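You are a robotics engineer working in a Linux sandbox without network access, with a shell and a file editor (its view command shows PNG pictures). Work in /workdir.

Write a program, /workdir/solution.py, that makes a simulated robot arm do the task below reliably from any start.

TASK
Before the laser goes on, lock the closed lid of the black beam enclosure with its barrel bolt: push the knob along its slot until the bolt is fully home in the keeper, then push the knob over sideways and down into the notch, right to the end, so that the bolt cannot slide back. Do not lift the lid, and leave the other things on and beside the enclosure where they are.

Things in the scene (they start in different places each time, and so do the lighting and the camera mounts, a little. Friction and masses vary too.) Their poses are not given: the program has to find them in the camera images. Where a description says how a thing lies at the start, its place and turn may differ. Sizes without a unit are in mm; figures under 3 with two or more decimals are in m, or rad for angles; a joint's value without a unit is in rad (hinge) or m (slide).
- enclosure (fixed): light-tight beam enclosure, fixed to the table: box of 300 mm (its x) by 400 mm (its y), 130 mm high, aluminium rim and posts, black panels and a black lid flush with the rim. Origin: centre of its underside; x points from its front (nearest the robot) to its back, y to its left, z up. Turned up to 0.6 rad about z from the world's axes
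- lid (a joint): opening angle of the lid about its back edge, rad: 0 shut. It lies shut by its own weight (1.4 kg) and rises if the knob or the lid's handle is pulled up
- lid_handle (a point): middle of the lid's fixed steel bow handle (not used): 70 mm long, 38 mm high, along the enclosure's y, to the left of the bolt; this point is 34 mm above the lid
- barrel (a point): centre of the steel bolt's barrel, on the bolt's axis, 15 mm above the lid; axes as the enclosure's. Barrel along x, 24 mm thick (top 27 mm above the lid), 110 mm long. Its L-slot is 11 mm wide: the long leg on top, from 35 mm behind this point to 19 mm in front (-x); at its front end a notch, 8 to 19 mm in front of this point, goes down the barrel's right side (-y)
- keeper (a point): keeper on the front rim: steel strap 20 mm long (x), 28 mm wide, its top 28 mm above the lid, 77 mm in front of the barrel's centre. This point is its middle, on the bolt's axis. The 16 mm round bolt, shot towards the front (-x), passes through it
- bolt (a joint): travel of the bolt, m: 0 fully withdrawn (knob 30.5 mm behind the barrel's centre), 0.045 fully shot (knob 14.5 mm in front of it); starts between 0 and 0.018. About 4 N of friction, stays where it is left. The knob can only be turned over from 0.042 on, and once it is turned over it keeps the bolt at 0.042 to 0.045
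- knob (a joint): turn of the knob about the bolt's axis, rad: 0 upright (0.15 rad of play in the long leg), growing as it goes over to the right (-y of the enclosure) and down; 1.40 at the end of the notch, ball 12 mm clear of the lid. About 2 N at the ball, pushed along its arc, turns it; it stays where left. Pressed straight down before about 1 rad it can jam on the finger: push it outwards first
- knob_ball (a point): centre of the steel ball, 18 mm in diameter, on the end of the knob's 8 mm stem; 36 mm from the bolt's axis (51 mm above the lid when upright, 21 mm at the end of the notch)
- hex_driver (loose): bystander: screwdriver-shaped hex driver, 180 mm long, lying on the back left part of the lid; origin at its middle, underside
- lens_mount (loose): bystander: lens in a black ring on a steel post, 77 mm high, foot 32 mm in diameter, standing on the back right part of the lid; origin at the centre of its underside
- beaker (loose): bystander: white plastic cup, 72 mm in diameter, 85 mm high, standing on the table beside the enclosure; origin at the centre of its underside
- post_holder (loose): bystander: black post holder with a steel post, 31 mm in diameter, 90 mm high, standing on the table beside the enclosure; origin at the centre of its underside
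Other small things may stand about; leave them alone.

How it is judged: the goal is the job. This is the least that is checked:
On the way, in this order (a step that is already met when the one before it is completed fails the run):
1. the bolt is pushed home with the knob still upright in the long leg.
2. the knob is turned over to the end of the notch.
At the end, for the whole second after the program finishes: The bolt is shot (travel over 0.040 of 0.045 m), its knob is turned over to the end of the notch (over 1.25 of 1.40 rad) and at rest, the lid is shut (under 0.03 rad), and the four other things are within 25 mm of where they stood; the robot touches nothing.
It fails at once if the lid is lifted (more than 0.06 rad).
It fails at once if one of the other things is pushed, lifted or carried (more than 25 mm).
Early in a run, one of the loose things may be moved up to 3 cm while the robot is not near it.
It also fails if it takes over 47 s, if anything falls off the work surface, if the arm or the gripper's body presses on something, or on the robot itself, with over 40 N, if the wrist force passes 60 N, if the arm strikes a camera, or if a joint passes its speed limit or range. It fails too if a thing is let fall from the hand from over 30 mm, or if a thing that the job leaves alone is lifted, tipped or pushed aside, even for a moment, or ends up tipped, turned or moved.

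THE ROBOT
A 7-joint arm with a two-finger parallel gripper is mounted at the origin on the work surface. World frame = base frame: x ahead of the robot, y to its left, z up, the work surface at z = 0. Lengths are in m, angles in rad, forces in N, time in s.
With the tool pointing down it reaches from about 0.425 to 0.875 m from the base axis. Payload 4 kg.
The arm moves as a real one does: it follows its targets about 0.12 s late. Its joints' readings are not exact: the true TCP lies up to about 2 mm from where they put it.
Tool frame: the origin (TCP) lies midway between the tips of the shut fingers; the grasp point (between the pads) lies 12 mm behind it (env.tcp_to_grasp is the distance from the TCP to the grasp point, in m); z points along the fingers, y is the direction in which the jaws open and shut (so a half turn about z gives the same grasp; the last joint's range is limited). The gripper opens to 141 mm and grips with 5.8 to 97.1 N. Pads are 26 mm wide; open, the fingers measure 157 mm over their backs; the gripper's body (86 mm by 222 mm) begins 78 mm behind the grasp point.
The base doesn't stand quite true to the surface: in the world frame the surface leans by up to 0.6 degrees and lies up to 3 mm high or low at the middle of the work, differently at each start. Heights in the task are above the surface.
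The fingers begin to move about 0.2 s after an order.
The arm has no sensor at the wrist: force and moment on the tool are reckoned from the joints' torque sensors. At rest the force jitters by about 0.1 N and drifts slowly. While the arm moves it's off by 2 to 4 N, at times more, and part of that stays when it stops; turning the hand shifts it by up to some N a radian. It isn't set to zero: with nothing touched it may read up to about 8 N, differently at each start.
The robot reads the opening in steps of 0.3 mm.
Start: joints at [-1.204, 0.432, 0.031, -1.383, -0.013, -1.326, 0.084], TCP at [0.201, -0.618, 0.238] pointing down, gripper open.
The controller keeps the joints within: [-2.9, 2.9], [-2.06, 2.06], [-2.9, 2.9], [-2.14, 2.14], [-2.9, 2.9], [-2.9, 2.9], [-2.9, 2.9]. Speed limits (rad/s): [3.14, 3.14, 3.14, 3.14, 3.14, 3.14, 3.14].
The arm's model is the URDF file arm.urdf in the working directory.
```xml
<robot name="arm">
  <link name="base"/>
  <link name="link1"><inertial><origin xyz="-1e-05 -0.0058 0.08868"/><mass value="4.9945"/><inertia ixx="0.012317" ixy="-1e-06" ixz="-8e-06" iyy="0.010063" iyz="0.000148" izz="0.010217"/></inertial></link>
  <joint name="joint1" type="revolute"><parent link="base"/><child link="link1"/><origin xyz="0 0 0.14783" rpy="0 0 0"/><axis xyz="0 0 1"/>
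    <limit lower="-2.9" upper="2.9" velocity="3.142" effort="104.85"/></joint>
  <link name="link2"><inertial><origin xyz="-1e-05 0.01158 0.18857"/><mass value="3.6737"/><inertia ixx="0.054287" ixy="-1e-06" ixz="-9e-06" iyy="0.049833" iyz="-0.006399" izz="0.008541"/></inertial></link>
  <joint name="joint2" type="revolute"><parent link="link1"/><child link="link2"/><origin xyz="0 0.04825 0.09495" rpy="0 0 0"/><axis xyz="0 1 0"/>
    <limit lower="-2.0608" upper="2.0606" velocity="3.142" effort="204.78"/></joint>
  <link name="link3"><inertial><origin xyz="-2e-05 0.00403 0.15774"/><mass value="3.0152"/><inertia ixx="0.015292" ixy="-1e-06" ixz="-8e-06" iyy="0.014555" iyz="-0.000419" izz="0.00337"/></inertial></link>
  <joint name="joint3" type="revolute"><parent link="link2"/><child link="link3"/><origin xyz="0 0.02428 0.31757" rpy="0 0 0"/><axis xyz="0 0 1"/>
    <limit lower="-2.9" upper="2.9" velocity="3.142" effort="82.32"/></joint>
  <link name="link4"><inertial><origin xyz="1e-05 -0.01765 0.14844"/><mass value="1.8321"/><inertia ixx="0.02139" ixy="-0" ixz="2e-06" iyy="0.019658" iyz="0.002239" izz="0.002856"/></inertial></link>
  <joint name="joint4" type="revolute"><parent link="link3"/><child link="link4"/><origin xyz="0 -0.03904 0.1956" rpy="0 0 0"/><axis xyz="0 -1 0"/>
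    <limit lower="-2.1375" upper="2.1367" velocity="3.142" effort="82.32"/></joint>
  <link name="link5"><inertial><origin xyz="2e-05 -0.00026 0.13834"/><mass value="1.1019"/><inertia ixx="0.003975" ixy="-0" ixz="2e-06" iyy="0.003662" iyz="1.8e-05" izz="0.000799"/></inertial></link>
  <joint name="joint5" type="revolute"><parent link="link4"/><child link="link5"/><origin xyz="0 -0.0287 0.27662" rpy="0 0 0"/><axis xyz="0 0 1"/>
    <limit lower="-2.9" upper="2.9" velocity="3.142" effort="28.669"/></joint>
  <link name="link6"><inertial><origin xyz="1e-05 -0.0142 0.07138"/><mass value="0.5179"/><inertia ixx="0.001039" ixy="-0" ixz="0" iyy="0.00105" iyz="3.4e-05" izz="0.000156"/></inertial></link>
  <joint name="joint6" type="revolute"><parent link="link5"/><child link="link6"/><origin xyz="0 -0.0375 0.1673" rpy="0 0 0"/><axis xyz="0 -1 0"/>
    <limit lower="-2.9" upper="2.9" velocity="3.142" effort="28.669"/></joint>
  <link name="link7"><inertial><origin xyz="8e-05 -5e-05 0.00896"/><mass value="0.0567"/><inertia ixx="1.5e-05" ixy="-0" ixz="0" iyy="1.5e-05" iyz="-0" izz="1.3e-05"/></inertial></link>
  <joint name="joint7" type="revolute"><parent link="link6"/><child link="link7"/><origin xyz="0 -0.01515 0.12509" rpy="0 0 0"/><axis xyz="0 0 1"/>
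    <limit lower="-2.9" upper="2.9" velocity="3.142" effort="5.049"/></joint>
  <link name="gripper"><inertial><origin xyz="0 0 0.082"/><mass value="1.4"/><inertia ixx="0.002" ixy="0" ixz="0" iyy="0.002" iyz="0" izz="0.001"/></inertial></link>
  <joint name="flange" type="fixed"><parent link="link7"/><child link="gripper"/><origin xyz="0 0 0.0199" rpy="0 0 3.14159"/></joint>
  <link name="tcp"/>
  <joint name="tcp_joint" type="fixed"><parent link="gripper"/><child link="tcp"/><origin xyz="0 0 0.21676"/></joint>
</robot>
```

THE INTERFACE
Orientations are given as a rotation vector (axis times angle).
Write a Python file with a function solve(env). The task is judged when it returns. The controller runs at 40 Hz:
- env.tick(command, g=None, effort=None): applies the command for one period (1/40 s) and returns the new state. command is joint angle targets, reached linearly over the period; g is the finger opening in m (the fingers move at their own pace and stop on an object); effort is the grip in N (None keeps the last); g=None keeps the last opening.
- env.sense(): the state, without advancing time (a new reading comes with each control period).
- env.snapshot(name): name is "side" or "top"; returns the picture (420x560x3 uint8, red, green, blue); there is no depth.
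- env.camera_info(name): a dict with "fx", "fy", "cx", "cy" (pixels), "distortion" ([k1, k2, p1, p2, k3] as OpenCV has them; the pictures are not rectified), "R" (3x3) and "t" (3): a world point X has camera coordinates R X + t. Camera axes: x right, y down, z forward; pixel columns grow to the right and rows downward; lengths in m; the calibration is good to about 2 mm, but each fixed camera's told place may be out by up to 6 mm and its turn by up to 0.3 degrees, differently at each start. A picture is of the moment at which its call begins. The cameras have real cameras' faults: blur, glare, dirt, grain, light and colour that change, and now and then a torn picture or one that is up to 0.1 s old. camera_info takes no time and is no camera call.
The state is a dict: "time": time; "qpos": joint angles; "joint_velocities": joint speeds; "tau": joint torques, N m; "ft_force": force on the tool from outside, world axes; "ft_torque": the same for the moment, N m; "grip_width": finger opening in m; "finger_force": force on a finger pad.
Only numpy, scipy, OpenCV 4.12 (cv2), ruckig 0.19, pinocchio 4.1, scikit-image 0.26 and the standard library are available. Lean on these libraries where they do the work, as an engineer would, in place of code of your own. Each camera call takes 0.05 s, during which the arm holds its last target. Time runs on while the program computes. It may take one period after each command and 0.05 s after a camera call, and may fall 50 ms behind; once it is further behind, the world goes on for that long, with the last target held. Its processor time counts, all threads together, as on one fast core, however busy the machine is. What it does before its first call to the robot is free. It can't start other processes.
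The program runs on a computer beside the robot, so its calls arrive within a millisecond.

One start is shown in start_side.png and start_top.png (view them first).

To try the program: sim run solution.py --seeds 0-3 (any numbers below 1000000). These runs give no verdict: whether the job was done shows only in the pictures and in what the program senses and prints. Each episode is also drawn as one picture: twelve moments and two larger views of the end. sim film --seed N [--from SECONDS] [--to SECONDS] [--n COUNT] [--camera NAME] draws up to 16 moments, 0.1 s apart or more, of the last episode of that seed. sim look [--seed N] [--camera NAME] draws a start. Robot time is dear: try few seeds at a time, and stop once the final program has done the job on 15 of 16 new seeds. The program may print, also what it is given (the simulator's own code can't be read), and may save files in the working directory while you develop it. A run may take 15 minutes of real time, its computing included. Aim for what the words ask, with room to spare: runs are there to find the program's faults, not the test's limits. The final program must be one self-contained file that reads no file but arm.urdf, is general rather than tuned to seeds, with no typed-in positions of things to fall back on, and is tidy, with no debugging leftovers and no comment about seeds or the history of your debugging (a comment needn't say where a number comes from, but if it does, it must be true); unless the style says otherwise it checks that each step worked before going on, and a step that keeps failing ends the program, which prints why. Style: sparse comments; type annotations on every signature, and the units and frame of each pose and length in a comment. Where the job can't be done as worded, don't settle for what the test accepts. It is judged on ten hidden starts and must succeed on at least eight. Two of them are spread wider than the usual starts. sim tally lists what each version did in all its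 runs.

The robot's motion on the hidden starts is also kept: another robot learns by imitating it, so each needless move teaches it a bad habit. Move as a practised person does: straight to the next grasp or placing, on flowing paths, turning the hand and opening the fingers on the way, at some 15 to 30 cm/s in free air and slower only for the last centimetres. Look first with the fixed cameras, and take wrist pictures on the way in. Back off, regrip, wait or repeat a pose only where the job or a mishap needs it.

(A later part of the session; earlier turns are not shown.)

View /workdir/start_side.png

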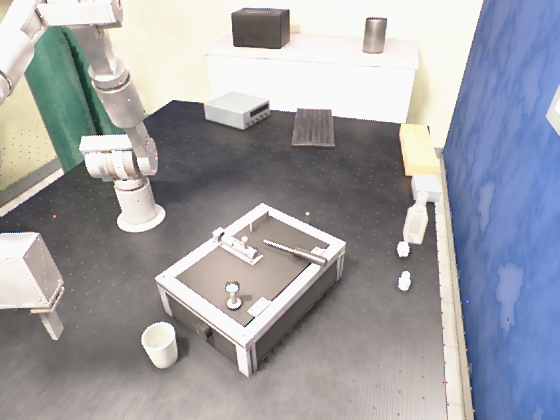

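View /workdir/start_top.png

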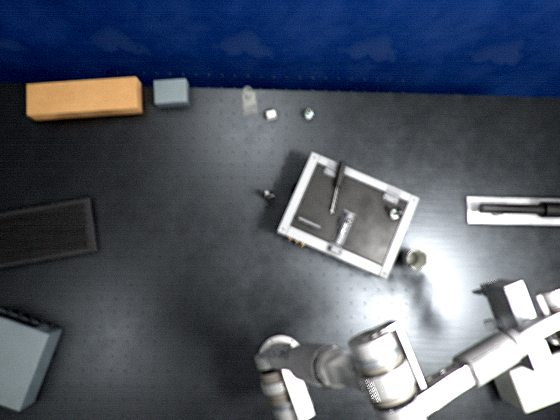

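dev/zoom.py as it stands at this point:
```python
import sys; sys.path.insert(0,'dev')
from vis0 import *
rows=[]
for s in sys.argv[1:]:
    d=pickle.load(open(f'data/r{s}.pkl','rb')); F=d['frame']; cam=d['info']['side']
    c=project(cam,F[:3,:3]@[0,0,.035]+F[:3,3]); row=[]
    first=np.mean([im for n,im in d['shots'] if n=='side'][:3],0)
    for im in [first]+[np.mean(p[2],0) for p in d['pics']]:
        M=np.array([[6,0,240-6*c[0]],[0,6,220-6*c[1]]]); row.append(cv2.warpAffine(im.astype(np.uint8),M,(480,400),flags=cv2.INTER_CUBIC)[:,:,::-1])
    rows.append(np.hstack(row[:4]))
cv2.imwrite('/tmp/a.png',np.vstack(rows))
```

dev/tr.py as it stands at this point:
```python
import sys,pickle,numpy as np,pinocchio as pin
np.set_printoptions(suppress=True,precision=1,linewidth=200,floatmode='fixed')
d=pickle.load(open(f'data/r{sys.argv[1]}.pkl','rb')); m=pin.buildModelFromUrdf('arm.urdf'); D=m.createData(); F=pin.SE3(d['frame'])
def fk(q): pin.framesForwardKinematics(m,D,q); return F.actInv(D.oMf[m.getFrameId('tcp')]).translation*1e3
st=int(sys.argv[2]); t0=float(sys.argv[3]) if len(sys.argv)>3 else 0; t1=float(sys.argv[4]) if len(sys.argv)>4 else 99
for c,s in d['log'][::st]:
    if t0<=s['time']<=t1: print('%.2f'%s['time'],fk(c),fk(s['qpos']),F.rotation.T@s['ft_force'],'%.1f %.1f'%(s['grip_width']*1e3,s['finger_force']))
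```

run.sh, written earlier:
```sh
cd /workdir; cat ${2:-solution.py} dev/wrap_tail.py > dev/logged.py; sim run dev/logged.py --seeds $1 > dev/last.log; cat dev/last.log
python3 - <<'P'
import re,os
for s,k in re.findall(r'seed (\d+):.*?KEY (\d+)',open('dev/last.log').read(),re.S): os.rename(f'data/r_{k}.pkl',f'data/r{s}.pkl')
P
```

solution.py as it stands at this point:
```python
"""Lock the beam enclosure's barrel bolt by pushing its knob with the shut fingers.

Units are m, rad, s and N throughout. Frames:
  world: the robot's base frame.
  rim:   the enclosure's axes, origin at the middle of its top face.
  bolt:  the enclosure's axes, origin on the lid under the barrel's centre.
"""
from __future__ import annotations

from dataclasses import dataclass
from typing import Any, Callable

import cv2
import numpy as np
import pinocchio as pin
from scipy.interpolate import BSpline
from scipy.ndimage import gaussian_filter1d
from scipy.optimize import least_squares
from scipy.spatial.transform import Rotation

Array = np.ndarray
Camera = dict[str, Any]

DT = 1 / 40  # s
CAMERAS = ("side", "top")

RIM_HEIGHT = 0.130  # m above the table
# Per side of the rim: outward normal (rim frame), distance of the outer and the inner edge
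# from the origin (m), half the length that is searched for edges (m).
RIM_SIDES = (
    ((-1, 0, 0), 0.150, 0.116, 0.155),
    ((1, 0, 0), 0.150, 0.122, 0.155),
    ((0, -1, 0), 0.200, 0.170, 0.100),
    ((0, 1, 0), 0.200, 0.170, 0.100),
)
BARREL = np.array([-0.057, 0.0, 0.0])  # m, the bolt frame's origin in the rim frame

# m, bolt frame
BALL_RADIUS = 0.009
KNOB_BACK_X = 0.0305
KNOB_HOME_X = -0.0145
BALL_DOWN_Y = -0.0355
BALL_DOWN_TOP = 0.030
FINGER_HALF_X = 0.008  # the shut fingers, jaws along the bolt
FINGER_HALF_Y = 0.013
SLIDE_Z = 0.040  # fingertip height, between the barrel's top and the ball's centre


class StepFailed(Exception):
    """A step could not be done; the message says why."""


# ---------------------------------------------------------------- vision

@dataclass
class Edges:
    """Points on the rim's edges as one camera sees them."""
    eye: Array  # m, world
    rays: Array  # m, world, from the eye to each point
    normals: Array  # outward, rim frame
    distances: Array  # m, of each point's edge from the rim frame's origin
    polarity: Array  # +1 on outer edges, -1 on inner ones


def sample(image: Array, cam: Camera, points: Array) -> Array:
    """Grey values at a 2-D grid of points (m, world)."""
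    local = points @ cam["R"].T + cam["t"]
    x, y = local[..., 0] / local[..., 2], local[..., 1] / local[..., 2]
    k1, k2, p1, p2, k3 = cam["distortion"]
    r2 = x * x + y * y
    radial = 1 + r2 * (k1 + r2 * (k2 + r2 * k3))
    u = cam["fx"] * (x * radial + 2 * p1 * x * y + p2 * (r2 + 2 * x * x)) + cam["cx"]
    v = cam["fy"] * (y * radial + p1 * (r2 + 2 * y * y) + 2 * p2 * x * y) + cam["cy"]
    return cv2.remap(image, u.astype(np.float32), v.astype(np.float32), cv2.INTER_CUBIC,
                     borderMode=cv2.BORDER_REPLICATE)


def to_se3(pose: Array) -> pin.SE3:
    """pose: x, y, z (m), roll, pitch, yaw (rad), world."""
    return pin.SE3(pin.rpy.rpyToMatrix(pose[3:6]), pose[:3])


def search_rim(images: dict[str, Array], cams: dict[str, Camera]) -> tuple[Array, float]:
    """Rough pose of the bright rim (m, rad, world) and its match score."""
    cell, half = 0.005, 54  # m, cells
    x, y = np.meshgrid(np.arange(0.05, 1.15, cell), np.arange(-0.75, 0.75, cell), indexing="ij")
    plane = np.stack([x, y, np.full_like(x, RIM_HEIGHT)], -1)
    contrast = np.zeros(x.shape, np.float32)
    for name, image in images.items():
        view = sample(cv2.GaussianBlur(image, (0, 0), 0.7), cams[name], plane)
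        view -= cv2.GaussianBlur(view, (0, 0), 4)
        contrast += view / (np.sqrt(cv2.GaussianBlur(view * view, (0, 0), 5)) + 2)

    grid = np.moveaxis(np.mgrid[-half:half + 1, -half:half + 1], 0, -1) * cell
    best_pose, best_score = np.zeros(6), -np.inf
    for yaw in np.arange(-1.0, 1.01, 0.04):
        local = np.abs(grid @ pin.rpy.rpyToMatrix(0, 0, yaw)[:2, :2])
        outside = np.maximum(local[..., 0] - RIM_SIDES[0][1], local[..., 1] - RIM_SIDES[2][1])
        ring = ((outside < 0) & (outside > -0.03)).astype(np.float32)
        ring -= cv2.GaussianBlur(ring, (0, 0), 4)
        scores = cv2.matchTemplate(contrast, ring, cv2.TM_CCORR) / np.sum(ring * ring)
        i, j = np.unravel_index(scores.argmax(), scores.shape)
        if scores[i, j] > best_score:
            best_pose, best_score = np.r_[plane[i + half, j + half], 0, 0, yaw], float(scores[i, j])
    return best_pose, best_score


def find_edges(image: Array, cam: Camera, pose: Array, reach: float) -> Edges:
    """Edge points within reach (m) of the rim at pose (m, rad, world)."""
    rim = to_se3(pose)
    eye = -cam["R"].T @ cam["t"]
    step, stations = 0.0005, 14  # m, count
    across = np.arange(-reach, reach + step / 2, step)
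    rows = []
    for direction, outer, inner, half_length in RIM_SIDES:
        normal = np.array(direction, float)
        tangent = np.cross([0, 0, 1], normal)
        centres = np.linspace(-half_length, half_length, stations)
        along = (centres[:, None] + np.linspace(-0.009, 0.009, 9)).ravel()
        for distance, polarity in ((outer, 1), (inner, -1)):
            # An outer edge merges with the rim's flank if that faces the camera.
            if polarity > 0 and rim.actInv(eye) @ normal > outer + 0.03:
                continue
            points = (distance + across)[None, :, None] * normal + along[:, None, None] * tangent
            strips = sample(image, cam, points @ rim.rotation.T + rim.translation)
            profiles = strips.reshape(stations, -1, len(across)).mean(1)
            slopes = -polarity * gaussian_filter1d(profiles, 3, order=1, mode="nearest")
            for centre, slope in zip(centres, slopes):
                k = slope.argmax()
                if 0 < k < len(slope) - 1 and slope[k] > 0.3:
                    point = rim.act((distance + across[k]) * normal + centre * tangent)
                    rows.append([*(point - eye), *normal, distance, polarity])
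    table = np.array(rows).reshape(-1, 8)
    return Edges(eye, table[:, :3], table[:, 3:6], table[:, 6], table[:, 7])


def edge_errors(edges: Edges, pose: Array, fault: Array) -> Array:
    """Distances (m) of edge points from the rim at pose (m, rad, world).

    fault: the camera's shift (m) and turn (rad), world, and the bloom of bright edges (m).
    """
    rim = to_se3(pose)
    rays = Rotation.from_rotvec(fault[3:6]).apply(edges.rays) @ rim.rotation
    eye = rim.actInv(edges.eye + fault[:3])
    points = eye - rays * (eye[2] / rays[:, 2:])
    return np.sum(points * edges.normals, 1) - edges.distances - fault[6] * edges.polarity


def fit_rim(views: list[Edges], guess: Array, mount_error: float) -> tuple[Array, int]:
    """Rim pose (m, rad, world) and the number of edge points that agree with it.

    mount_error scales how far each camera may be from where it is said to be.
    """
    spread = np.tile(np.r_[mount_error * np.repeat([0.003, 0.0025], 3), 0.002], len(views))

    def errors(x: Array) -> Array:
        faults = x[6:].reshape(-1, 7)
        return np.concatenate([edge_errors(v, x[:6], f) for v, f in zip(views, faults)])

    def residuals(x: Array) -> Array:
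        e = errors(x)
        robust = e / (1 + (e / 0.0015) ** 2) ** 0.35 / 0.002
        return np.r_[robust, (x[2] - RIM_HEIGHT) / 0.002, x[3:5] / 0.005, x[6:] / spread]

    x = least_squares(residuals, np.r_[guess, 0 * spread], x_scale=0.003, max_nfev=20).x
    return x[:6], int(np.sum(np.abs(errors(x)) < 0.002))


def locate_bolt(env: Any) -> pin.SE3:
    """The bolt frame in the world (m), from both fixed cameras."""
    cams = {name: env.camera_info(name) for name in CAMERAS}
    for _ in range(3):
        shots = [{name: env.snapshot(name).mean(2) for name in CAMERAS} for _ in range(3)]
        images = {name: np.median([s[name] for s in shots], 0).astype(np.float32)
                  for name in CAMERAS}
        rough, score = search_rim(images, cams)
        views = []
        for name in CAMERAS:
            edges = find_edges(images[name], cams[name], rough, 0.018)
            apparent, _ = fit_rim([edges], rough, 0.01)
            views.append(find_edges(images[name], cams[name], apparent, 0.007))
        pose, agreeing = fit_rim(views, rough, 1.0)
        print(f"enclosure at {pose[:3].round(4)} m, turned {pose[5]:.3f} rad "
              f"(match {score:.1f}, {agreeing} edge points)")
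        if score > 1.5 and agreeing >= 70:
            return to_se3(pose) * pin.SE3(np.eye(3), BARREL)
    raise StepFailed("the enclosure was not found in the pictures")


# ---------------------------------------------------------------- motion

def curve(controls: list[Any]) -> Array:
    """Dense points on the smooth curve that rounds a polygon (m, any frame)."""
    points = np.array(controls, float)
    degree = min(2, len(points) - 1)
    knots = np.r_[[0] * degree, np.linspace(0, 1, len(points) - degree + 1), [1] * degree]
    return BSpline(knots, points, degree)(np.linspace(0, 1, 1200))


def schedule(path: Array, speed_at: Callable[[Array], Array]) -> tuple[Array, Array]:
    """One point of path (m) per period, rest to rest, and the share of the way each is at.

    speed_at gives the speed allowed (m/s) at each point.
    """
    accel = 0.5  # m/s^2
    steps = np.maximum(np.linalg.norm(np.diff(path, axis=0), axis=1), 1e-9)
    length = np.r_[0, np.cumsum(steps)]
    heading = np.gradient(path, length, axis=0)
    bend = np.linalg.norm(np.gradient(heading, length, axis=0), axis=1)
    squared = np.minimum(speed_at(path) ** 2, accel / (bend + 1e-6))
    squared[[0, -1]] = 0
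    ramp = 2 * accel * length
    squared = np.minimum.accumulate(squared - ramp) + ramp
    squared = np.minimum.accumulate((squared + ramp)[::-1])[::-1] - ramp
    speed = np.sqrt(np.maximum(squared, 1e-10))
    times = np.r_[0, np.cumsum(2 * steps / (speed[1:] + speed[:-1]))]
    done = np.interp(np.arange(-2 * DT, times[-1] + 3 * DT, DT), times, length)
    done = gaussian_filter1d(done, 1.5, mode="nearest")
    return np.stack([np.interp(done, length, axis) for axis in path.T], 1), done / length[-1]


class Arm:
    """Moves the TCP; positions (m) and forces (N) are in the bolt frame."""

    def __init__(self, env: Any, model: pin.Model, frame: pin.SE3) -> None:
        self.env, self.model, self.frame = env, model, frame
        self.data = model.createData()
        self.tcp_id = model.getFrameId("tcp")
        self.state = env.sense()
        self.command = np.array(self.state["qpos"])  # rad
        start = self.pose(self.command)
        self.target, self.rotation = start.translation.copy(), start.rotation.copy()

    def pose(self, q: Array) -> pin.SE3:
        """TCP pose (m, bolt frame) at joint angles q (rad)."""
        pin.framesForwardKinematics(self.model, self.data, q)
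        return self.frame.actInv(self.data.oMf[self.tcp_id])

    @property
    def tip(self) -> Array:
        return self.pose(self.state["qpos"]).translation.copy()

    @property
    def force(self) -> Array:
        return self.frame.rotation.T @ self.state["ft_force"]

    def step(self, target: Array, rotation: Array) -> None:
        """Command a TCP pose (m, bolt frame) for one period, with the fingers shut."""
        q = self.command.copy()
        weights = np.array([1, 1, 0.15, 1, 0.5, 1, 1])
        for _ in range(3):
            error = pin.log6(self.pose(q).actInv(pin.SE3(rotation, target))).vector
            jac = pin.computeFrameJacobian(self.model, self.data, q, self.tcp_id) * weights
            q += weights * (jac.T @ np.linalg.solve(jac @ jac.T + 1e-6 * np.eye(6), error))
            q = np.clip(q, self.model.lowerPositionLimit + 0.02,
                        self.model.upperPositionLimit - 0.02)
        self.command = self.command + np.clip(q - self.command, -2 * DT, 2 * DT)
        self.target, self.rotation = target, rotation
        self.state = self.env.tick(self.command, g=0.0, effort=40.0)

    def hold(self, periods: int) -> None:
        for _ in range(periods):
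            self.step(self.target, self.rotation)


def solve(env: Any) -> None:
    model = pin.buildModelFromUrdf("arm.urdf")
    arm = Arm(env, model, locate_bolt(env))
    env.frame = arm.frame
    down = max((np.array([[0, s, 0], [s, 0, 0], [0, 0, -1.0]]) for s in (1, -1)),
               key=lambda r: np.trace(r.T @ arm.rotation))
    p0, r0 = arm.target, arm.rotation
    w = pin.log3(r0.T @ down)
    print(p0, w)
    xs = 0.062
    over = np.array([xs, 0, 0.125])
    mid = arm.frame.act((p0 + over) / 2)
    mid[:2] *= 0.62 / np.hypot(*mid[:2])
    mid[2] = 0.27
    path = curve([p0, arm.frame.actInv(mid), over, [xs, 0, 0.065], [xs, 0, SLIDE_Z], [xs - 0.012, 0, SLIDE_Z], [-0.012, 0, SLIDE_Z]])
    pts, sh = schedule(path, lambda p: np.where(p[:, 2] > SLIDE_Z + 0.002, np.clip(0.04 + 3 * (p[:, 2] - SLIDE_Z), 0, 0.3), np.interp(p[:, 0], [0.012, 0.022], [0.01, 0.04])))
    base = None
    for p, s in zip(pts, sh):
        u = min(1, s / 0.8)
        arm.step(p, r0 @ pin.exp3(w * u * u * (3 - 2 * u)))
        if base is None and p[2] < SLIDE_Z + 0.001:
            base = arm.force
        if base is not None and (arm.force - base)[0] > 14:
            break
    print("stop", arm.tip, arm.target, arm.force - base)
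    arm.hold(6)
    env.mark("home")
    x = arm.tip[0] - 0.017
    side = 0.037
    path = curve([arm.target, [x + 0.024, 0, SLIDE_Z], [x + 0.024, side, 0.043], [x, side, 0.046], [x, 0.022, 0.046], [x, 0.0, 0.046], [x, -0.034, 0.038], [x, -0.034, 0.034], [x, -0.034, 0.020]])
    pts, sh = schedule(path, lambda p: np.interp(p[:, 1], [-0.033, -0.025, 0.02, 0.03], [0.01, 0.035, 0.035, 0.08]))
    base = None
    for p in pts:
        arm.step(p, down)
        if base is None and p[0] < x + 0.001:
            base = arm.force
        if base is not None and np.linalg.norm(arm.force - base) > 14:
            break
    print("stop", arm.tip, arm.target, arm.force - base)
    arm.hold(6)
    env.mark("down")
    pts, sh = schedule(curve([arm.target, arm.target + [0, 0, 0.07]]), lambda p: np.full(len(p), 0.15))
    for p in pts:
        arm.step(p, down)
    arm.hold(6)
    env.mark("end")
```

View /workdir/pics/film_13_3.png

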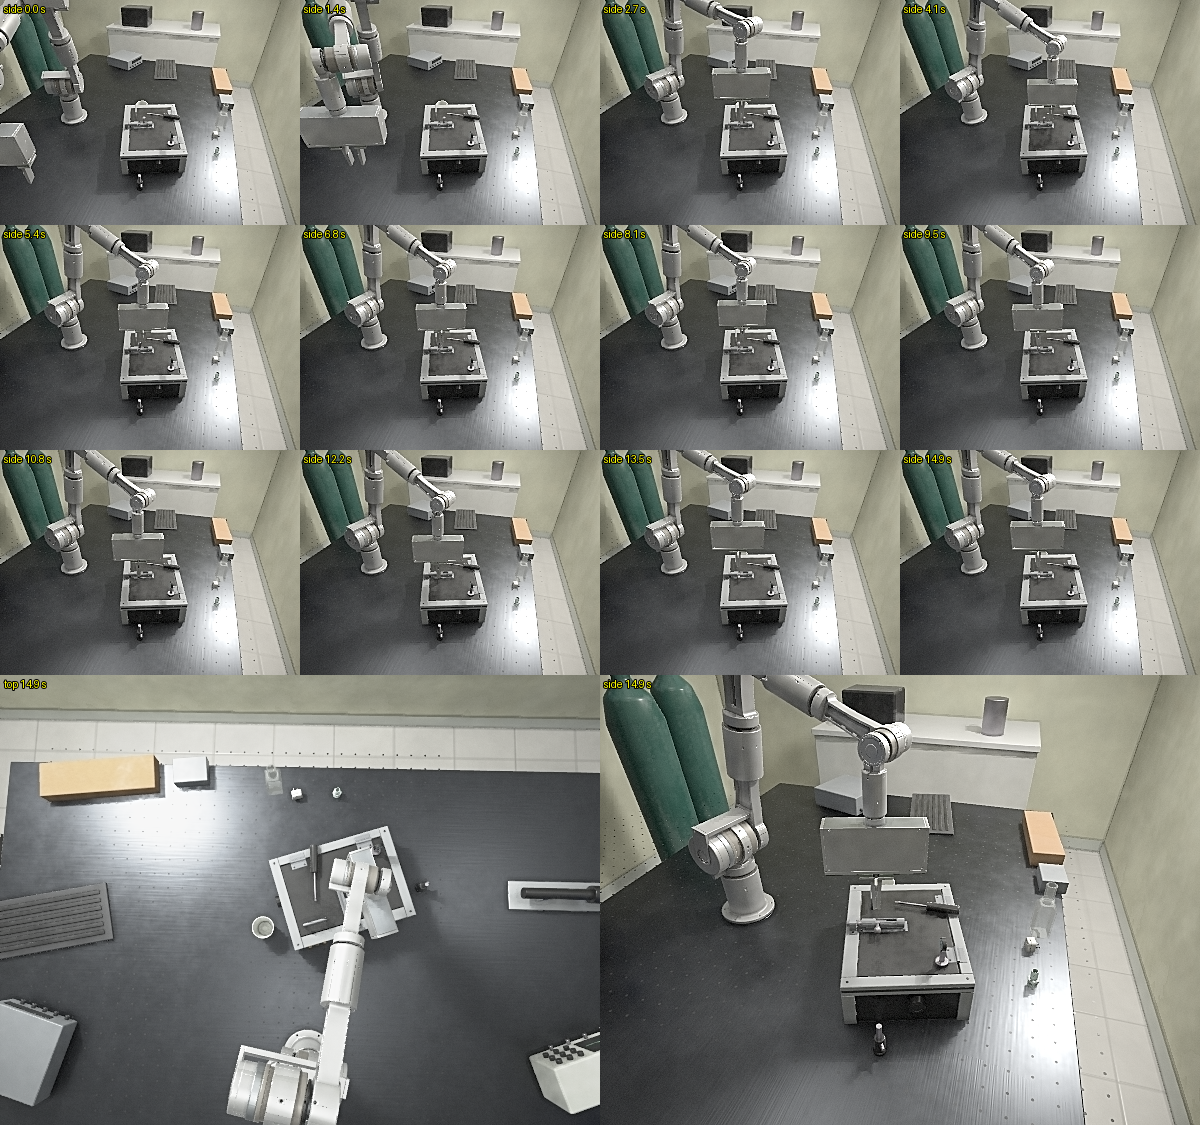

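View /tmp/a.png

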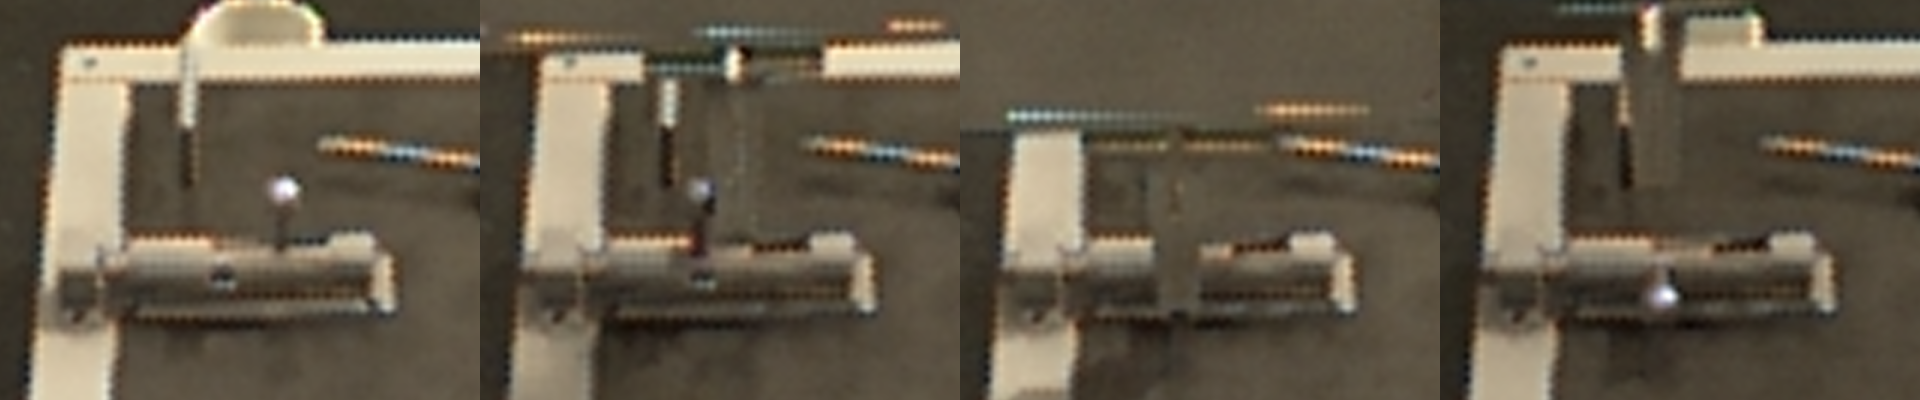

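```bash
cd /workdir; python3 - <<'E'
s=open('solution.py').read()
s=s[:s.index("    def hold(self")]
s=s.replace('''SLIDE_Z = 0.040  # fingertip height, between the barrel's top and the ball's centre
''','''SLIDE_Z = 0.040  # fingertip height, between the barrel's top and the ball's centre
TURN_Z = 0.046  # fingertip height on meeting the upright ball from the side
CLEAR_Z = 0.085  # fingertip height that clears the knob
TRANSIT_Z = 0.135  # fingertip height that clears everything on the lid

FREE_SPEED = 0.28  # m/s
PUSH_FORCES = (12.0, 18.0, 24.0)  # N that count as a hard stop, on successive tries
''').replace("FINGER_HALF_Y = 0.013\n","FINGER_HALF_Y = 0.013\n")
s=s.replace('''        weights = np.array([1, 1, 0.15, 1, 0.5, 1, 1])
''','''        weights = np.array([1, 1, 0.15, 1, 0.5, 1, 1])  # keeps the elbow from swinging out
''')
s+='''    def follow(self, controls: list[Any], speed_at: Callable[[Array], Array], limit: float,
               rotation: Array | None = None) -> bool:
        """Go along the curve through controls (m, bolt frame), turning to rotation on the way.

        Returns True, at once, if the fingers come to press with more than limit (N).
        """
        start = self.rotation
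        turn = np.zeros(3) if rotation is None else pin.log3(start.T @ rotation)
        points, shares = schedule(curve([self.target, *controls]), speed_at)
        for point, share in zip(points, shares):
            u = min(1.0, share / 0.75)
            self.step(point, start @ pin.exp3(turn * u * u * (3 - 2 * u)))
            if self.load > limit:
                return True
        return False

    def back_off(self, shift: Array) -> None:
        """Take the load off the fingers by moving shift (m, bolt frame) from where they are."""
        points, _ = schedule(curve([self.target, self.tip + shift]), steady(0.05))
        for point in points:
            self.step(point, self.rotation)


def steady(speed: float) -> Callable[[Array], Array]:
    """A speed limit (m/s) that is the same everywhere."""
    return lambda points: np.full(len(points), speed)
'''
s=s[:s.index("    def follow(")]
s=s.replace('''    @property
    def force(self) -> Array:
        return self.frame.rotation.T @ self.state["ft_force"]
''','''    @property
    def load(self) -> float:
        """Force (N) with which the hand presses on something."""
        # The pad reading is the mean of two pads; the wrist estimate is a noisy backstop.
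        wrist = np.linalg.norm(self.state["ft_force"] - self.wrist_zero) - 10.0
        return float(max(2 * self.state["finger_force"], wrist))
''').replace('''        self.command = np.array(self.state["qpos"])  # rad
''','''        self.wrist_zero = np.array(self.state["ft_force"])  # N, world
        self.command = np.array(self.state["qpos"])  # rad
''').replace("positions (m) and forces (N) are in","positions (m) and rotations are in")
s+='''    def follow(self, controls: list[Any], speed_at: SpeedLimit, limit: float,
               rotation: Array | None = None) -> bool:
        """Go round controls (m, bolt frame), turning to rotation on the way.

        Stops and returns True if the load rises past limit (N). A load carried over from
        the last move is given time to fade.
        """
        start = self.rotation
        turn = np.zeros(3) if rotation is None else pin.log3(start.T @ rotation)
        points, shares = schedule(curve([self.target, *controls]), speed_at)
        for period, (point, share) in enumerate(zip(points, shares)):
            u = min(1.0, share / 0.75)
            self.step(point, start @ pin.exp3(turn * u * u * (3 - 2 * u)))
            if self.load > (limit if period * DT > 0.6 else 45.0):
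                return True
        return False


# ---------------------------------------------------------------- the job

def hand_rotation(arm: Arm) -> Array:
    """Fingers down, jaws along the bolt (bolt frame): the nearer way that joint 7 can reach."""
    here, there = arm.frame.act(arm.target), arm.frame.translation
    swing = np.arctan2(there[1], there[0]) - np.arctan2(here[1], here[0])  # rad

    def cost(rotation: Array) -> float:
        turn = pin.log3(arm.rotation.T @ rotation)[2]
        return abs(turn) + 10 * (abs(arm.command[6] + swing + turn) > 2.65)

    return min((np.array([[0, s, 0], [s, 0, 0], [0, 0, -1.0]]) for s in (1, -1)), key=cost)


def way_over(arm: Arm, goal: Array) -> list[Array]:
    """Control points (m, bolt frame) that lead from the hand to goal, above the lid's things."""
    if np.linalg.norm(arm.target - goal) < 0.2:
        return [np.r_[arm.target[:2], goal[2]], goal]
    middle = arm.frame.act(np.r_[(arm.target + goal)[:2] / 2, TRANSIT_Z])
    middle[:2] *= max(1.0, 0.56 / np.hypot(*middle[:2]))  # stay out from the base
    return [arm.frame.actInv(middle), goal]


def slide_home(arm: Arm, force: float) -> float | None:
    """Push the bolt to its stop. Returns the knob's x there (m, bolt frame), None on failure."""
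    reach = BALL_RADIUS + FINGER_HALF_X
    behind, home = KNOB_BACK_X + reach + 0.018, KNOB_HOME_X + reach

    def speed_at(points: Array) -> Array:
        sliding = np.interp(points[:, 0] - home, [0.004, 0.016], [0.025, 0.05])
        return np.minimum(sliding + 4 * np.abs(points[:, 2] - SLIDE_Z), FREE_SPEED)

    controls = [*way_over(arm, np.array([behind, 0, TRANSIT_Z])), [behind, 0, SLIDE_Z],
                [behind - 0.024, 0, SLIDE_Z], [home - 0.018 - force / 1500, 0, SLIDE_Z]]
    stopped = arm.follow(controls, speed_at, force, hand_rotation(arm))
    miss = np.abs(arm.tip - [home, 0, SLIDE_Z]).max()
    if stopped and miss < 0.013:
        print(f"bolt home: hard stop with the fingertips at {arm.tip.round(4)} m")
        return float(arm.tip[0] - reach)
    print(f"bolt not home: {'blocked' if stopped else 'no stop felt'} at {arm.tip.round(4)} m")
    return None


def turn_over(arm: Arm, knob_x: float, force: float) -> bool:
    """Push the knob, at knob_x (m, bolt frame), outwards and then down to the notch's end."""
    left = FINGER_HALF_Y + BALL_RADIUS + 0.016
    if arm.tip[2] < TURN_Z + 0.01:
        behind = knob_x + BALL_RADIUS + FINGER_HALF_X + 0.008
        way_round = [[behind, 0, SLIDE_Z], [behind, 0.008, SLIDE_Z], [behind, left, TURN_Z]]
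    else:
        way_round = [[knob_x, left + 0.01, CLEAR_Z]]

    def speed_at(points: Array) -> Array:
        pushing = np.interp(points[:, 1], [BALL_DOWN_Y + 0.002, -0.025, 0.022, 0.03],
                            [0.018, 0.05, 0.05, 0.12])
        return np.where(points[:, 0] > knob_x + 0.002, 0.12, pushing)

    # The shallow slope lets the ball pass under the fingertips before they press down.
    press_y = BALL_DOWN_Y + 0.001
    controls = [*way_round, [knob_x, left, TURN_Z], [knob_x, 0.022, TURN_Z], [knob_x, 0, TURN_Z],
                [knob_x, press_y, BALL_DOWN_TOP + 0.008], [knob_x, press_y, BALL_DOWN_TOP],
                [knob_x, press_y, BALL_DOWN_TOP - 0.016]]
    stopped = arm.follow(controls, speed_at, force)
    tip = arm.tip
    if stopped and abs(tip[1] - press_y) < 0.008 and abs(tip[2] - BALL_DOWN_TOP) < 0.008:
        print(f"knob down: hard stop with the fingertips at {tip.round(4)} m")
        return True
    print(f"knob not down: {'blocked' if stopped else 'no stop felt'} at {tip.round(4)} m")
    return False


def rise(arm: Arm) -> None:
    """Take the load off the fingers, then lift them clear of the knob."""
    tip = arm.tip
    eased = tip + 0.5 * (tip - arm.target)

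    def speed_at(points: Array) -> Array:
        return np.interp(points[:, 2] - tip[2], [0.002, 0.015], [0.04, 0.2])

    if arm.follow([eased, np.r_[eased[:2], max(CLEAR_Z, eased[2] + 0.02)]], speed_at, 30.0):
        raise StepFailed("the hand is caught and cannot rise")


def lock_bolt(arm: Arm) -> None:
    knob_x = None
    for force in PUSH_FORCES:
        if knob_x is None:
            knob_x = slide_home(arm, force)
        locked = knob_x is not None and turn_over(arm, knob_x, force)
        if not locked and arm.tip[1] > 0:
            knob_x = None  # a knob that stays upright has not reached the notch
        rise(arm)
        if locked:
            return
    raise StepFailed("the bolt would not go home" if knob_x is None
                     else "the knob would not go down to the end of the notch")


def solve(env: Any) -> None:
    model = pin.buildModelFromUrdf("arm.urdf")
    try:
        lock_bolt(Arm(env, model, locate_bolt(env)))
        print("the bolt is locked")
    except StepFailed as failure:
        print(f"stopped: {failure}")
'''
s=s.replace("Camera = dict[str, Any]\n","Camera = dict[str, Any]\nSpeedLimit = Callable[[Array], Array]  # points (m) to the speed allowed at each (m/s)\n")
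s=s.replace('''speed_at: Callable[[Array], Array]) -> tuple[Array, Array]:
    """One point of path (m) per period, rest to rest, and the share of the way each is at.

    speed_at gives the speed allowed (m/s) at each point.
    """''','''speed_at: SpeedLimit) -> tuple[Array, Array]:
    """One point of path (m) per period, rest to rest, and the share of the way each is at."""''')
open('solution.py','w').write(s)
E
cat > dev/ext.py <<'E'
import sys; sys.path.insert(0,'.')
import numpy as np, pinocchio as pin, solution as S, io, contextlib
np.set_printoptions(suppress=True,precision=2,linewidth=200)
m=pin.buildModelFromUrdf('arm.urdf')
class Env:
    def __init__(s): s.q=np.array([-1.204, 0.432, 0.031, -1.383, -0.013, -1.326, 0.084]); s.Q=[]
    def sense(s): return dict(qpos=s.q,ft_force=np.zeros(3),finger_force=0)
    def tick(s,c,g=None,effort=None): s.q=np.array(c); s.Q.append(s.q); s.T.append(s.a.target); return s.sense()
for x in(.47,.57,.7):
  for y in(-.3,0,.3):
    for a in(-.75,0,.75):
        e=Env(); e.T=[]; A=S.Arm(e,m,S.to_se3(np.array([x,y,.13,0,0,a]))*pin.SE3(np.eye(3),S.BARREL)); e.a=A
        with contextlib.redirect_stdout(io.StringIO()): S.slide_home(A,12); n=len(e.Q); S.turn_over(A,-.0145,12); S.rise(A)
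        Q=np.array(e.Q); P=np.array([A.pose(q).translation for q in Q]); T=np.array(e.T)
        print(x,y,a,n/40,len(Q)/40,abs(Q).max(0),'v %.2f'%(abs(np.diff(Q,axis=0)).max()*40),'err %.1f'%(1e3*np.linalg.norm(P-T,axis=1).max()),'z over lens %.0f'%(1e3*P[(P[:,1]<-.045)&(P[:,1]>-.25),2].min(initial=1)))
E
python3 dev/ext.py
```

```text
0.47 -0.3 -0.75 4.925 9.925 [1.2  0.43 0.03 1.94 0.01 1.33 1.95] v 1.53 err 0.0 z over lens 128
0.47 -0.3 0 4.95 9.95 [1.2  0.43 0.04 1.9  0.01 1.33 1.11] v 0.80 err 0.0 z over lens 120
0.47 -0.3 0.75 4.95 9.95 [1.2  0.43 0.04 1.84 0.02 1.33 0.36] v 0.50 err 0.0 z over lens 109
0.47 0 -0.75 5.875 10.95 [1.2  0.43 0.05 2.12 0.01 1.33 2.6 ] v 1.24 err 5.8 z over lens 126
0.47 0 0 5.9 10.9 [1.2  0.43 0.05 2.12 0.01 1.33 1.78] v 0.74 err 0.0 z over lens 123
0.47 0 0.75 5.925 10.925 [1.2  0.43 0.05 2.08 0.01 1.33 0.94] v 0.59 err 0.0 z over lens 120
0.47 0.3 -0.75 6.975 11.975 [1.2  0.43 0.07 1.88 0.02 1.33 0.54] v 0.56 err 0.0 z over lens 123
0.47 0.3 0 7.0 12.0 [1.2  0.43 0.06 1.95 0.02 1.33 2.37] v 0.72 err 0.0 z over lens 119
0.47 0.3 0.75 7.025 12.025 [1.2  0.43 0.06 1.92 0.02 1.33 1.55] v 0.56 err 0.0 z over lens 122
0.57 -0.3 -0.75 5.175 10.175 [1.2  0.47 0.03 1.74 0.01 1.36 2.02] v 1.39 err 0.0 z over lens 129
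0.57 -0.3 0 5.2 10.2 [1.2  0.46 0.04 1.7  0.02 1.36 1.19] v 0.74 err 0.0 z over lens 120
0.57 -0.3 0.75 5.2 10.2 [1.2  0.51 0.04 1.64 0.02 1.35 0.44] v 0.46 err 0.0 z over lens 1000
0.57 0 -0.75 6.025 11.025 [1.2  0.43 0.04 1.91 0.01 1.33 2.55] v 1.20 err 0.0 z over lens 124
0.57 0 0 6.025 11.025 [1.2  0.43 0.04 1.9  0.02 1.33 1.75] v 0.72 err 0.0 z over lens 125
0.57 0 0.75 6.05 11.05 [1.2  0.43 0.05 1.87 0.02 1.33 0.93] v 0.52 err 0.0 z over lens 109
0.57 0.3 -0.75 7.025 12.025 [1.2  0.49 0.06 1.71 0.03 1.33 0.55] v 0.54 err 0.0 z over lens 122
0.57 0.3 0 7.05 12.05 [1.2  0.46 0.05 1.74 0.02 1.33 2.26] v 0.70 err 0.0 z over lens 119
0.57 0.3 0.75 7.075 12.075 [1.2  0.46 0.06 1.71 0.03 1.33 1.44] v 0.54 err 0.0 z over lens 124
0.7 -0.3 -0.75 5.55 10.55 [1.2  0.7  0.03 1.42 0.02 1.48 2.08] v 1.22 err 0.0 z over lens 127
0.7 -0.3 0 5.575 10.575 [1.2  0.69 0.04 1.42 0.02 1.48 1.27] v 0.66 err 0.0 z over lens 120
0.7 -0.3 0.75 5.575 10.575 [1.2  0.72 0.04 1.42 0.03 1.47 0.5 ] v 0.44 err 0.0 z over lens 1000
0.7 0 -0.75 6.275 11.275 [1.2  0.57 0.04 1.61 0.02 1.39 2.52] v 1.14 err 0.0 z over lens 123
0.7 0 0 6.3 11.3 [1.2  0.57 0.04 1.61 0.02 1.39 1.72] v 0.69 err 0.0 z over lens 125
0.7 0 0.75 6.3 11.3 [1.2  0.57 0.05 1.61 0.03 1.38 0.91] v 0.50 err 0.0 z over lens 109
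0.7 0.3 -0.75 7.175 12.175 [1.2  0.71 0.06 1.69 0.04 1.46 0.57] v 0.53 err 0.0 z over lens 121
0.7 0.3 0 7.2 12.2 [1.2  0.69 0.05 1.69 0.03 1.46 2.15] v 0.68 err 0.0 z over lens 120
0.7 0.3 0.75 7.225 12.225 [1.2  0.69 0.05 1.69 0.04 1.46 1.34] v 0.53 err 0.0 z over lens 126
```

```bash
cd /workdir; bash dev/run.sh 0,1,4,5 | grep -v -e KEY -e drawn; python3 dev/zoom.py 0 1 4 5; python3 dev/tr.py 5 3 4.5
```

View /tmp/a.png

```text
seed 0: ran (10.5 s, 0.1 s of it while the program computed)
  peaks (forces smoothed over 0.04 s; joint_speed as a share of its limit): {'wrist_N': 20.56, 'joint_speed': 0.38}
  printed:
    enclosure at [ 0.5466 -0.169   0.1313] m, turned -0.564 rad (match 3.6, 168 edge points)
    bolt home: hard stop with the fingertips at [ 0.0038 -0.0013  0.0403] m
    knob down: hard stop with the fingertips at [-0.0128 -0.0371  0.0285] m
    the bolt is locked
seed 1: ran (11.42 s, 0.1 s of it while the program computed)
  peaks (forces smoothed over 0.04 s; joint_speed as a share of its limit): {'wrist_N': 21.42, 'joint_speed': 0.19}
  printed:
    enclosure at [0.5789 0.1447 0.1289] m, turned 0.169 rad (match 2.9, 173 edge points)
    bolt home: hard stop with the fingertips at [ 0.0069 -0.0009  0.0404] m
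    knob down: hard stop with the fingertips at [-0.0098 -0.0373  0.029 ] m
    the bolt is locked
seed 4: ran (10.65 s, 0.1 s of it while the program computed)
  peaks (forces smoothed over 0.04 s; joint_speed as a share of its limit): {'wrist_N': 19.78, 'joint_speed': 0.36}
  printed:
    enclosure at [ 0.5557 -0.0657  0.1303] m, turned -0.603 rad (match 4.1, 159 edge points)
    bolt home: hard stop with the fingertips at [ 0.0069 -0.0016  0.0404] m
    knob down: hard stop with the fingertips at [-0.0099 -0.0356  0.031 ] m
    the bolt is locked
seed 5: ran (11.82 s, 0.12 s of it while the program computed)
  peaks (forces smoothed over 0.04 s; joint_speed as a share of its limit): {'wrist_N': 21.72, 'joint_speed': 0.28}
  printed:
    enclosure at [0.5716 0.1719 0.1303] m, turned -0.349 rad (match 2.8, 142 edge points)
    bolt home: hard stop with the fingertips at [ 0.0056 -0.0051  0.0402] m
    knob down: hard stop with the fingertips at [-0.0111 -0.0365  0.0286] m
    the bolt is locked
4 run
4.50 [61.2 -0.0 47.8] [63.9  0.5 59.4] [ 3.7 -2.7 -0.4] 0.5 0.0
4.58 [58.8 -0.0 43.0] [62.1  0.0 51.3] [ 3.6 -3.0  0.8] 0.5 0.0
4.65 [55.5 -0.0 40.4] [59.9 -0.1 45.5] [ 3.5 -1.7 -1.0] 0.5 0.0
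4.72 [51.8 -0.0 40.0] [57.0 -0.2 41.4] [ 4.3 -3.4 -0.3] 0.5 0.0
4.80 [48.0 -0.0 40.0] [53.2 -0.4 38.0] [ 4.0 -2.8 -2.0] 0.5 0.0
4.88 [44.2 -0.0 40.0] [49.5 -0.4 37.5] [ 3.1 -3.1 -1.0] 0.5 0.0
4.95 [40.5 -0.0 40.0] [46.5 -0.2 38.1] [ 7.4 -2.6 -3.7] 0.5 2.2
5.03 [36.7 -0.0 40.0] [45.6 -0.7 38.8] [ 9.7  2.9 -4.2] 0.5 2.6
5.10 [33.0 -0.0 40.0] [44.0 -2.0 39.6] [11.6  2.0 -5.4] 0.5 3.1
5.17 [29.2 -0.0 40.0] [40.0 -2.0 39.6] [10.2  0.3 -4.6] 0.5 3.1
5.25 [25.5 -0.0 40.0] [36.3 -2.0 39.6] [11.1  0.9 -4.8] 0.5 3.2
5.33 [21.8 -0.0 40.0] [32.6 -2.0 39.7] [11.6  0.8 -6.3] 0.5 3.2
5.40 [18.1 -0.0 40.0] [28.9 -2.0 39.7] [10.7  1.0 -6.5] 0.5 3.2
5.47 [14.7 -0.0 40.0] [25.2 -2.0 39.7] [11.3 -0.8 -6.8] 0.5 3.1
5.55 [11.7 -0.0 40.0] [21.7 -2.0 39.7] [11.4  0.9 -6.3] 0.5 3.1
5.62 [ 9.3 -0.0 40.0] [18.6 -2.0 39.7] [10.1 -0.2 -6.8] 0.5 3.0
5.70 [ 7.1 -0.0 40.0] [15.9 -2.0 39.7] [11.7  0.5 -6.0] 0.5 3.0
5.78 [ 5.2 -0.0 40.0] [13.3 -2.1 39.7] [ 8.5 -0.1 -3.1] 0.5 2.0
5.85 [ 3.3 -0.0 40.0] [10.6 -2.4 39.7] [ 8.2 -1.4 -2.7] 0.5 1.9
5.92 [ 1.4 -0.0 40.0] [ 8.1 -2.6 39.7] [ 7.6 -1.4 -4.1] 0.5 2.0
6.00 [-0.4 -0.0 40.0] [ 6.2 -2.7 39.9] [10.8  0.8 -5.3] 0.5 2.9
6.08 [-2.3  0.0 40.0] [ 5.9 -2.9 40.1] [14.8  1.1 -8.5] 0.5 4.9
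6.15 [-4.2 -0.0 40.0] [ 5.9 -4.8 40.1] [14.6 -1.0 -8.4] 0.5 4.8
6.22 [-5.4  0.0 40.0] [ 5.6 -5.1 40.2] [ 18.6  -0.5 -11.7] 0.5 7.4
6.30 [-5.0  0.0 40.0] [ 5.5 -5.1 40.3] [ 20.9   0.2 -14.2] 0.5 8.3
6.38 [-2.6  0.0 40.0] [ 5.5 -5.1 40.3] [ 20.7   0.5 -13.5] 0.5 8.1
6.45 [ 2.5  0.2 40.0] [ 5.6 -5.2 40.3] [ 18.6   1.9 -14.6] 0.5 7.2
6.53 [ 8.6  1.0 40.0] [ 6.2 -5.4 40.9] [ 9.1 -0.7 -4.8] 0.5 2.4
6.60 [12.7  2.5 40.0] [ 6.8 -5.4 40.7] [ 4.1 -3.1 -2.0] 0.5 0.0
6.67 [13.6  5.1 40.0] [ 8.6 -2.5 40.7] [ 5.0 -3.8  0.1] 0.5 0.0
6.75 [13.6  9.7 40.6] [11.4  3.7 40.8] [ 4.0 -2.5 -0.1] 0.5 0.0
6.83 [13.6 16.8 41.8] [12.2  8.2 41.1] [ 2.9 -3.7 -1.1] 0.5 0.0
6.90 [13.5 25.2 43.4] [12.0 12.5 41.8] [ 0.7 -5.6 -0.7] 0.5 0.0
6.97 [11.9 32.0 44.8] [13.2 19.7 42.9] [ 2.9 -4.1 -1.7] 0.5 0.0
7.05 [ 8.3 36.2 45.6] [12.9 28.8 44.1] [ 3.0 -3.0 -0.6] 0.5 0.0
7.12 [ 2.6 37.9 46.0] [ 9.6 35.1 45.2] [ 4.5 -3.2 -0.3] 0.5 0.0
7.20 [-4.3 37.5 46.0] [ 4.1 39.4 45.0] [ 2.8 -3.1 -0.6] 0.5 0.0
7.28 [-9.2 35.3 46.0] [-3.1 41.4 44.9] [ 2.0 -3.1 -0.7] 0.5 0.0
7.35 [-11.3  31.3  46.0] [-8.1 38.9 45.0] [ 3.2 -2.2 -1.5] 0.5 0.0
7.42 [-11.4  25.9  46.0] [-11.3  35.2  45.3] [ 2.8 -1.9 -0.2] 0.5 0.0
7.50 [-11.4  21.2  46.0] [-12.5  30.2  45.6] [ 3.7 -0.6 -1.0] 0.5 0.0
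7.58 [-11.4  17.4  46.0] [-12.6  24.7  45.8] [ 3.5 -2.2 -1.1] 0.5 0.0
7.65 [-11.4  13.6  46.0] [-12.7  19.7  45.9] [ 2.1 -1.5 -1.4] 0.5 0.8
7.72 [-11.4   9.9  46.0] [-11.8  17.5  46.1] [ 1.6 -0.1 -1.2] 0.5 1.1
7.80 [-11.4   6.1  45.8] [-11.9  13.3  46.0] [ 1.3 -0.1 -1.9] 0.5 1.1
7.88 [-11.4   2.4  45.5] [-11.9   9.4  45.6] [ 2.5  1.0 -3.9] 0.5 1.4
7.95 [-11.4  -1.3  45.0] [-11.8   5.5  45.2] [ 1.8  2.3 -3.7] 0.5 1.6
8.03 [-11.4  -5.0  44.5] [-11.7   1.4  45.2] [ 2.6  1.4 -1.1] 0.5 1.0
8.10 [-11.4  -8.7  43.8] [-11.2  -2.9  45.0] [ 1.7  1.2 -0.7] 0.5 0.8
8.18 [-11.4 -12.4  43.1] [-10.9  -7.2  44.5] [ 2.8 -0.9  1.0] 0.5 0.7
8.25 [-11.4 -16.1  42.3] [-10.8 -11.3  43.8] [2.7 0.9 3.2] 0.5 2.2
8.32 [-11.4 -19.7  41.4] [-10.9 -15.1  42.9] [ 3.2 -0.6  1.0] 0.5 0.5
8.40 [-11.4 -23.3  40.4] [-11.0 -18.6  42.0] [ 3.9 -0.0 -0.0] 0.5 0.5
8.47 [-11.4 -26.7  39.4] [-11.1 -22.1  41.0] [3.4 0.1 0.2] 0.5 0.5
8.55 [-11.4 -29.4  38.4] [-11.2 -25.4  40.0] [ 3.1 -0.4  0.8] 0.5 0.5
8.62 [-11.4 -31.4  37.4] [-11.3 -28.3  38.9] [ 2.5 -1.5  0.8] 0.5 0.5
8.70 [-11.4 -32.8  36.5] [-11.3 -30.5  37.9] [ 3.6 -1.6  1.4] 0.5 0.5
8.78 [-11.4 -33.9  35.5] [-11.3 -32.1  36.9] [ 2.0 -1.5  0.8] 0.5 0.5
8.85 [-11.4 -34.5  34.3] [-11.3 -33.3  36.0] [ 2.5 -2.1  1.5] 0.5 0.5
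8.93 [-11.4 -34.5  33.0] [-11.3 -34.0  35.0] [ 3.0 -2.0  0.3] 0.5 0.5
9.00 [-11.4 -34.5  31.6] [-11.3 -34.4  34.2] [ 2.7 -2.0  0.6] 0.5 0.6
9.07 [-11.4 -34.5  30.3] [-11.3 -34.8  33.4] [ 3.0 -1.5  1.2] 0.5 0.7
9.15 [-11.4 -34.5  28.9] [-11.4 -35.1  32.8] [ 3.4 -1.1  3.0] 0.5 0.8
9.22 [-11.4 -34.5  27.6] [-11.4 -35.6  31.5] [ 4.0 -2.2  2.2] 0.5 0.9
9.30 [-11.4 -34.5  26.2] [-11.3 -36.4  29.7] [ 2.9 -2.6  3.0] 0.5 0.9
9.38 [-11.4 -34.5  24.9] [-11.2 -36.5  28.8] [ 0.4 -5.7 12.7] 0.5 5.5
9.45 [-11.4 -34.5  24.5] [-11.0 -36.6  28.4] [-0.6 -5.7 18.1] 0.5 8.3
9.53 [-11.4 -34.8  25.3] [-11.0 -36.6  28.3] [-1.1 -6.6 19.7] 0.5 9.0
9.60 [-11.3 -35.4  27.7] [-11.0 -36.6  28.3] [-1.0 -6.5 19.8] 0.5 9.0
9.68 [-11.2 -35.8  30.8] [-11.0 -36.6  28.3] [-0.3 -5.2 18.8] 0.5 8.7
9.75 [-11.2 -36.3  35.4] [-11.3 -36.6  29.0] [ 3.6 -2.7  8.5] 0.5 4.1
9.82 [-11.1 -36.7  42.6] [-11.6 -36.8  30.3] [ 3.1 -1.1 -1.9] 0.5 0.0
9.90 [-11.1 -37.1  52.5] [-13.5 -38.7  35.5] [ 3.2 -2.3 -2.6] 0.5 0.0
9.97 [-11.0 -37.4  63.8] [-13.5 -39.3  45.0] [ 3.9 -2.4 -2.0] 0.5 0.0
10.05 [-11.0 -37.5  73.2] [-12.3 -38.6  56.5] [ 3.0 -2.1 -0.8] 0.5 0.0
10.12 [-11.0 -37.5  79.8] [-11.5 -38.2  67.0] [ 3.1 -3.1 -1.4] 0.5 0.0
10.20 [-11.0 -37.5  83.6] [-11.1 -38.0  75.3] [ 2.9 -2.3  0.6] 0.5 0.0
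10.28 [-11.0 -37.5  84.9] [-11.0 -37.9  80.8] [ 3.7 -2.6 -1.0] 0.5 0.0
```

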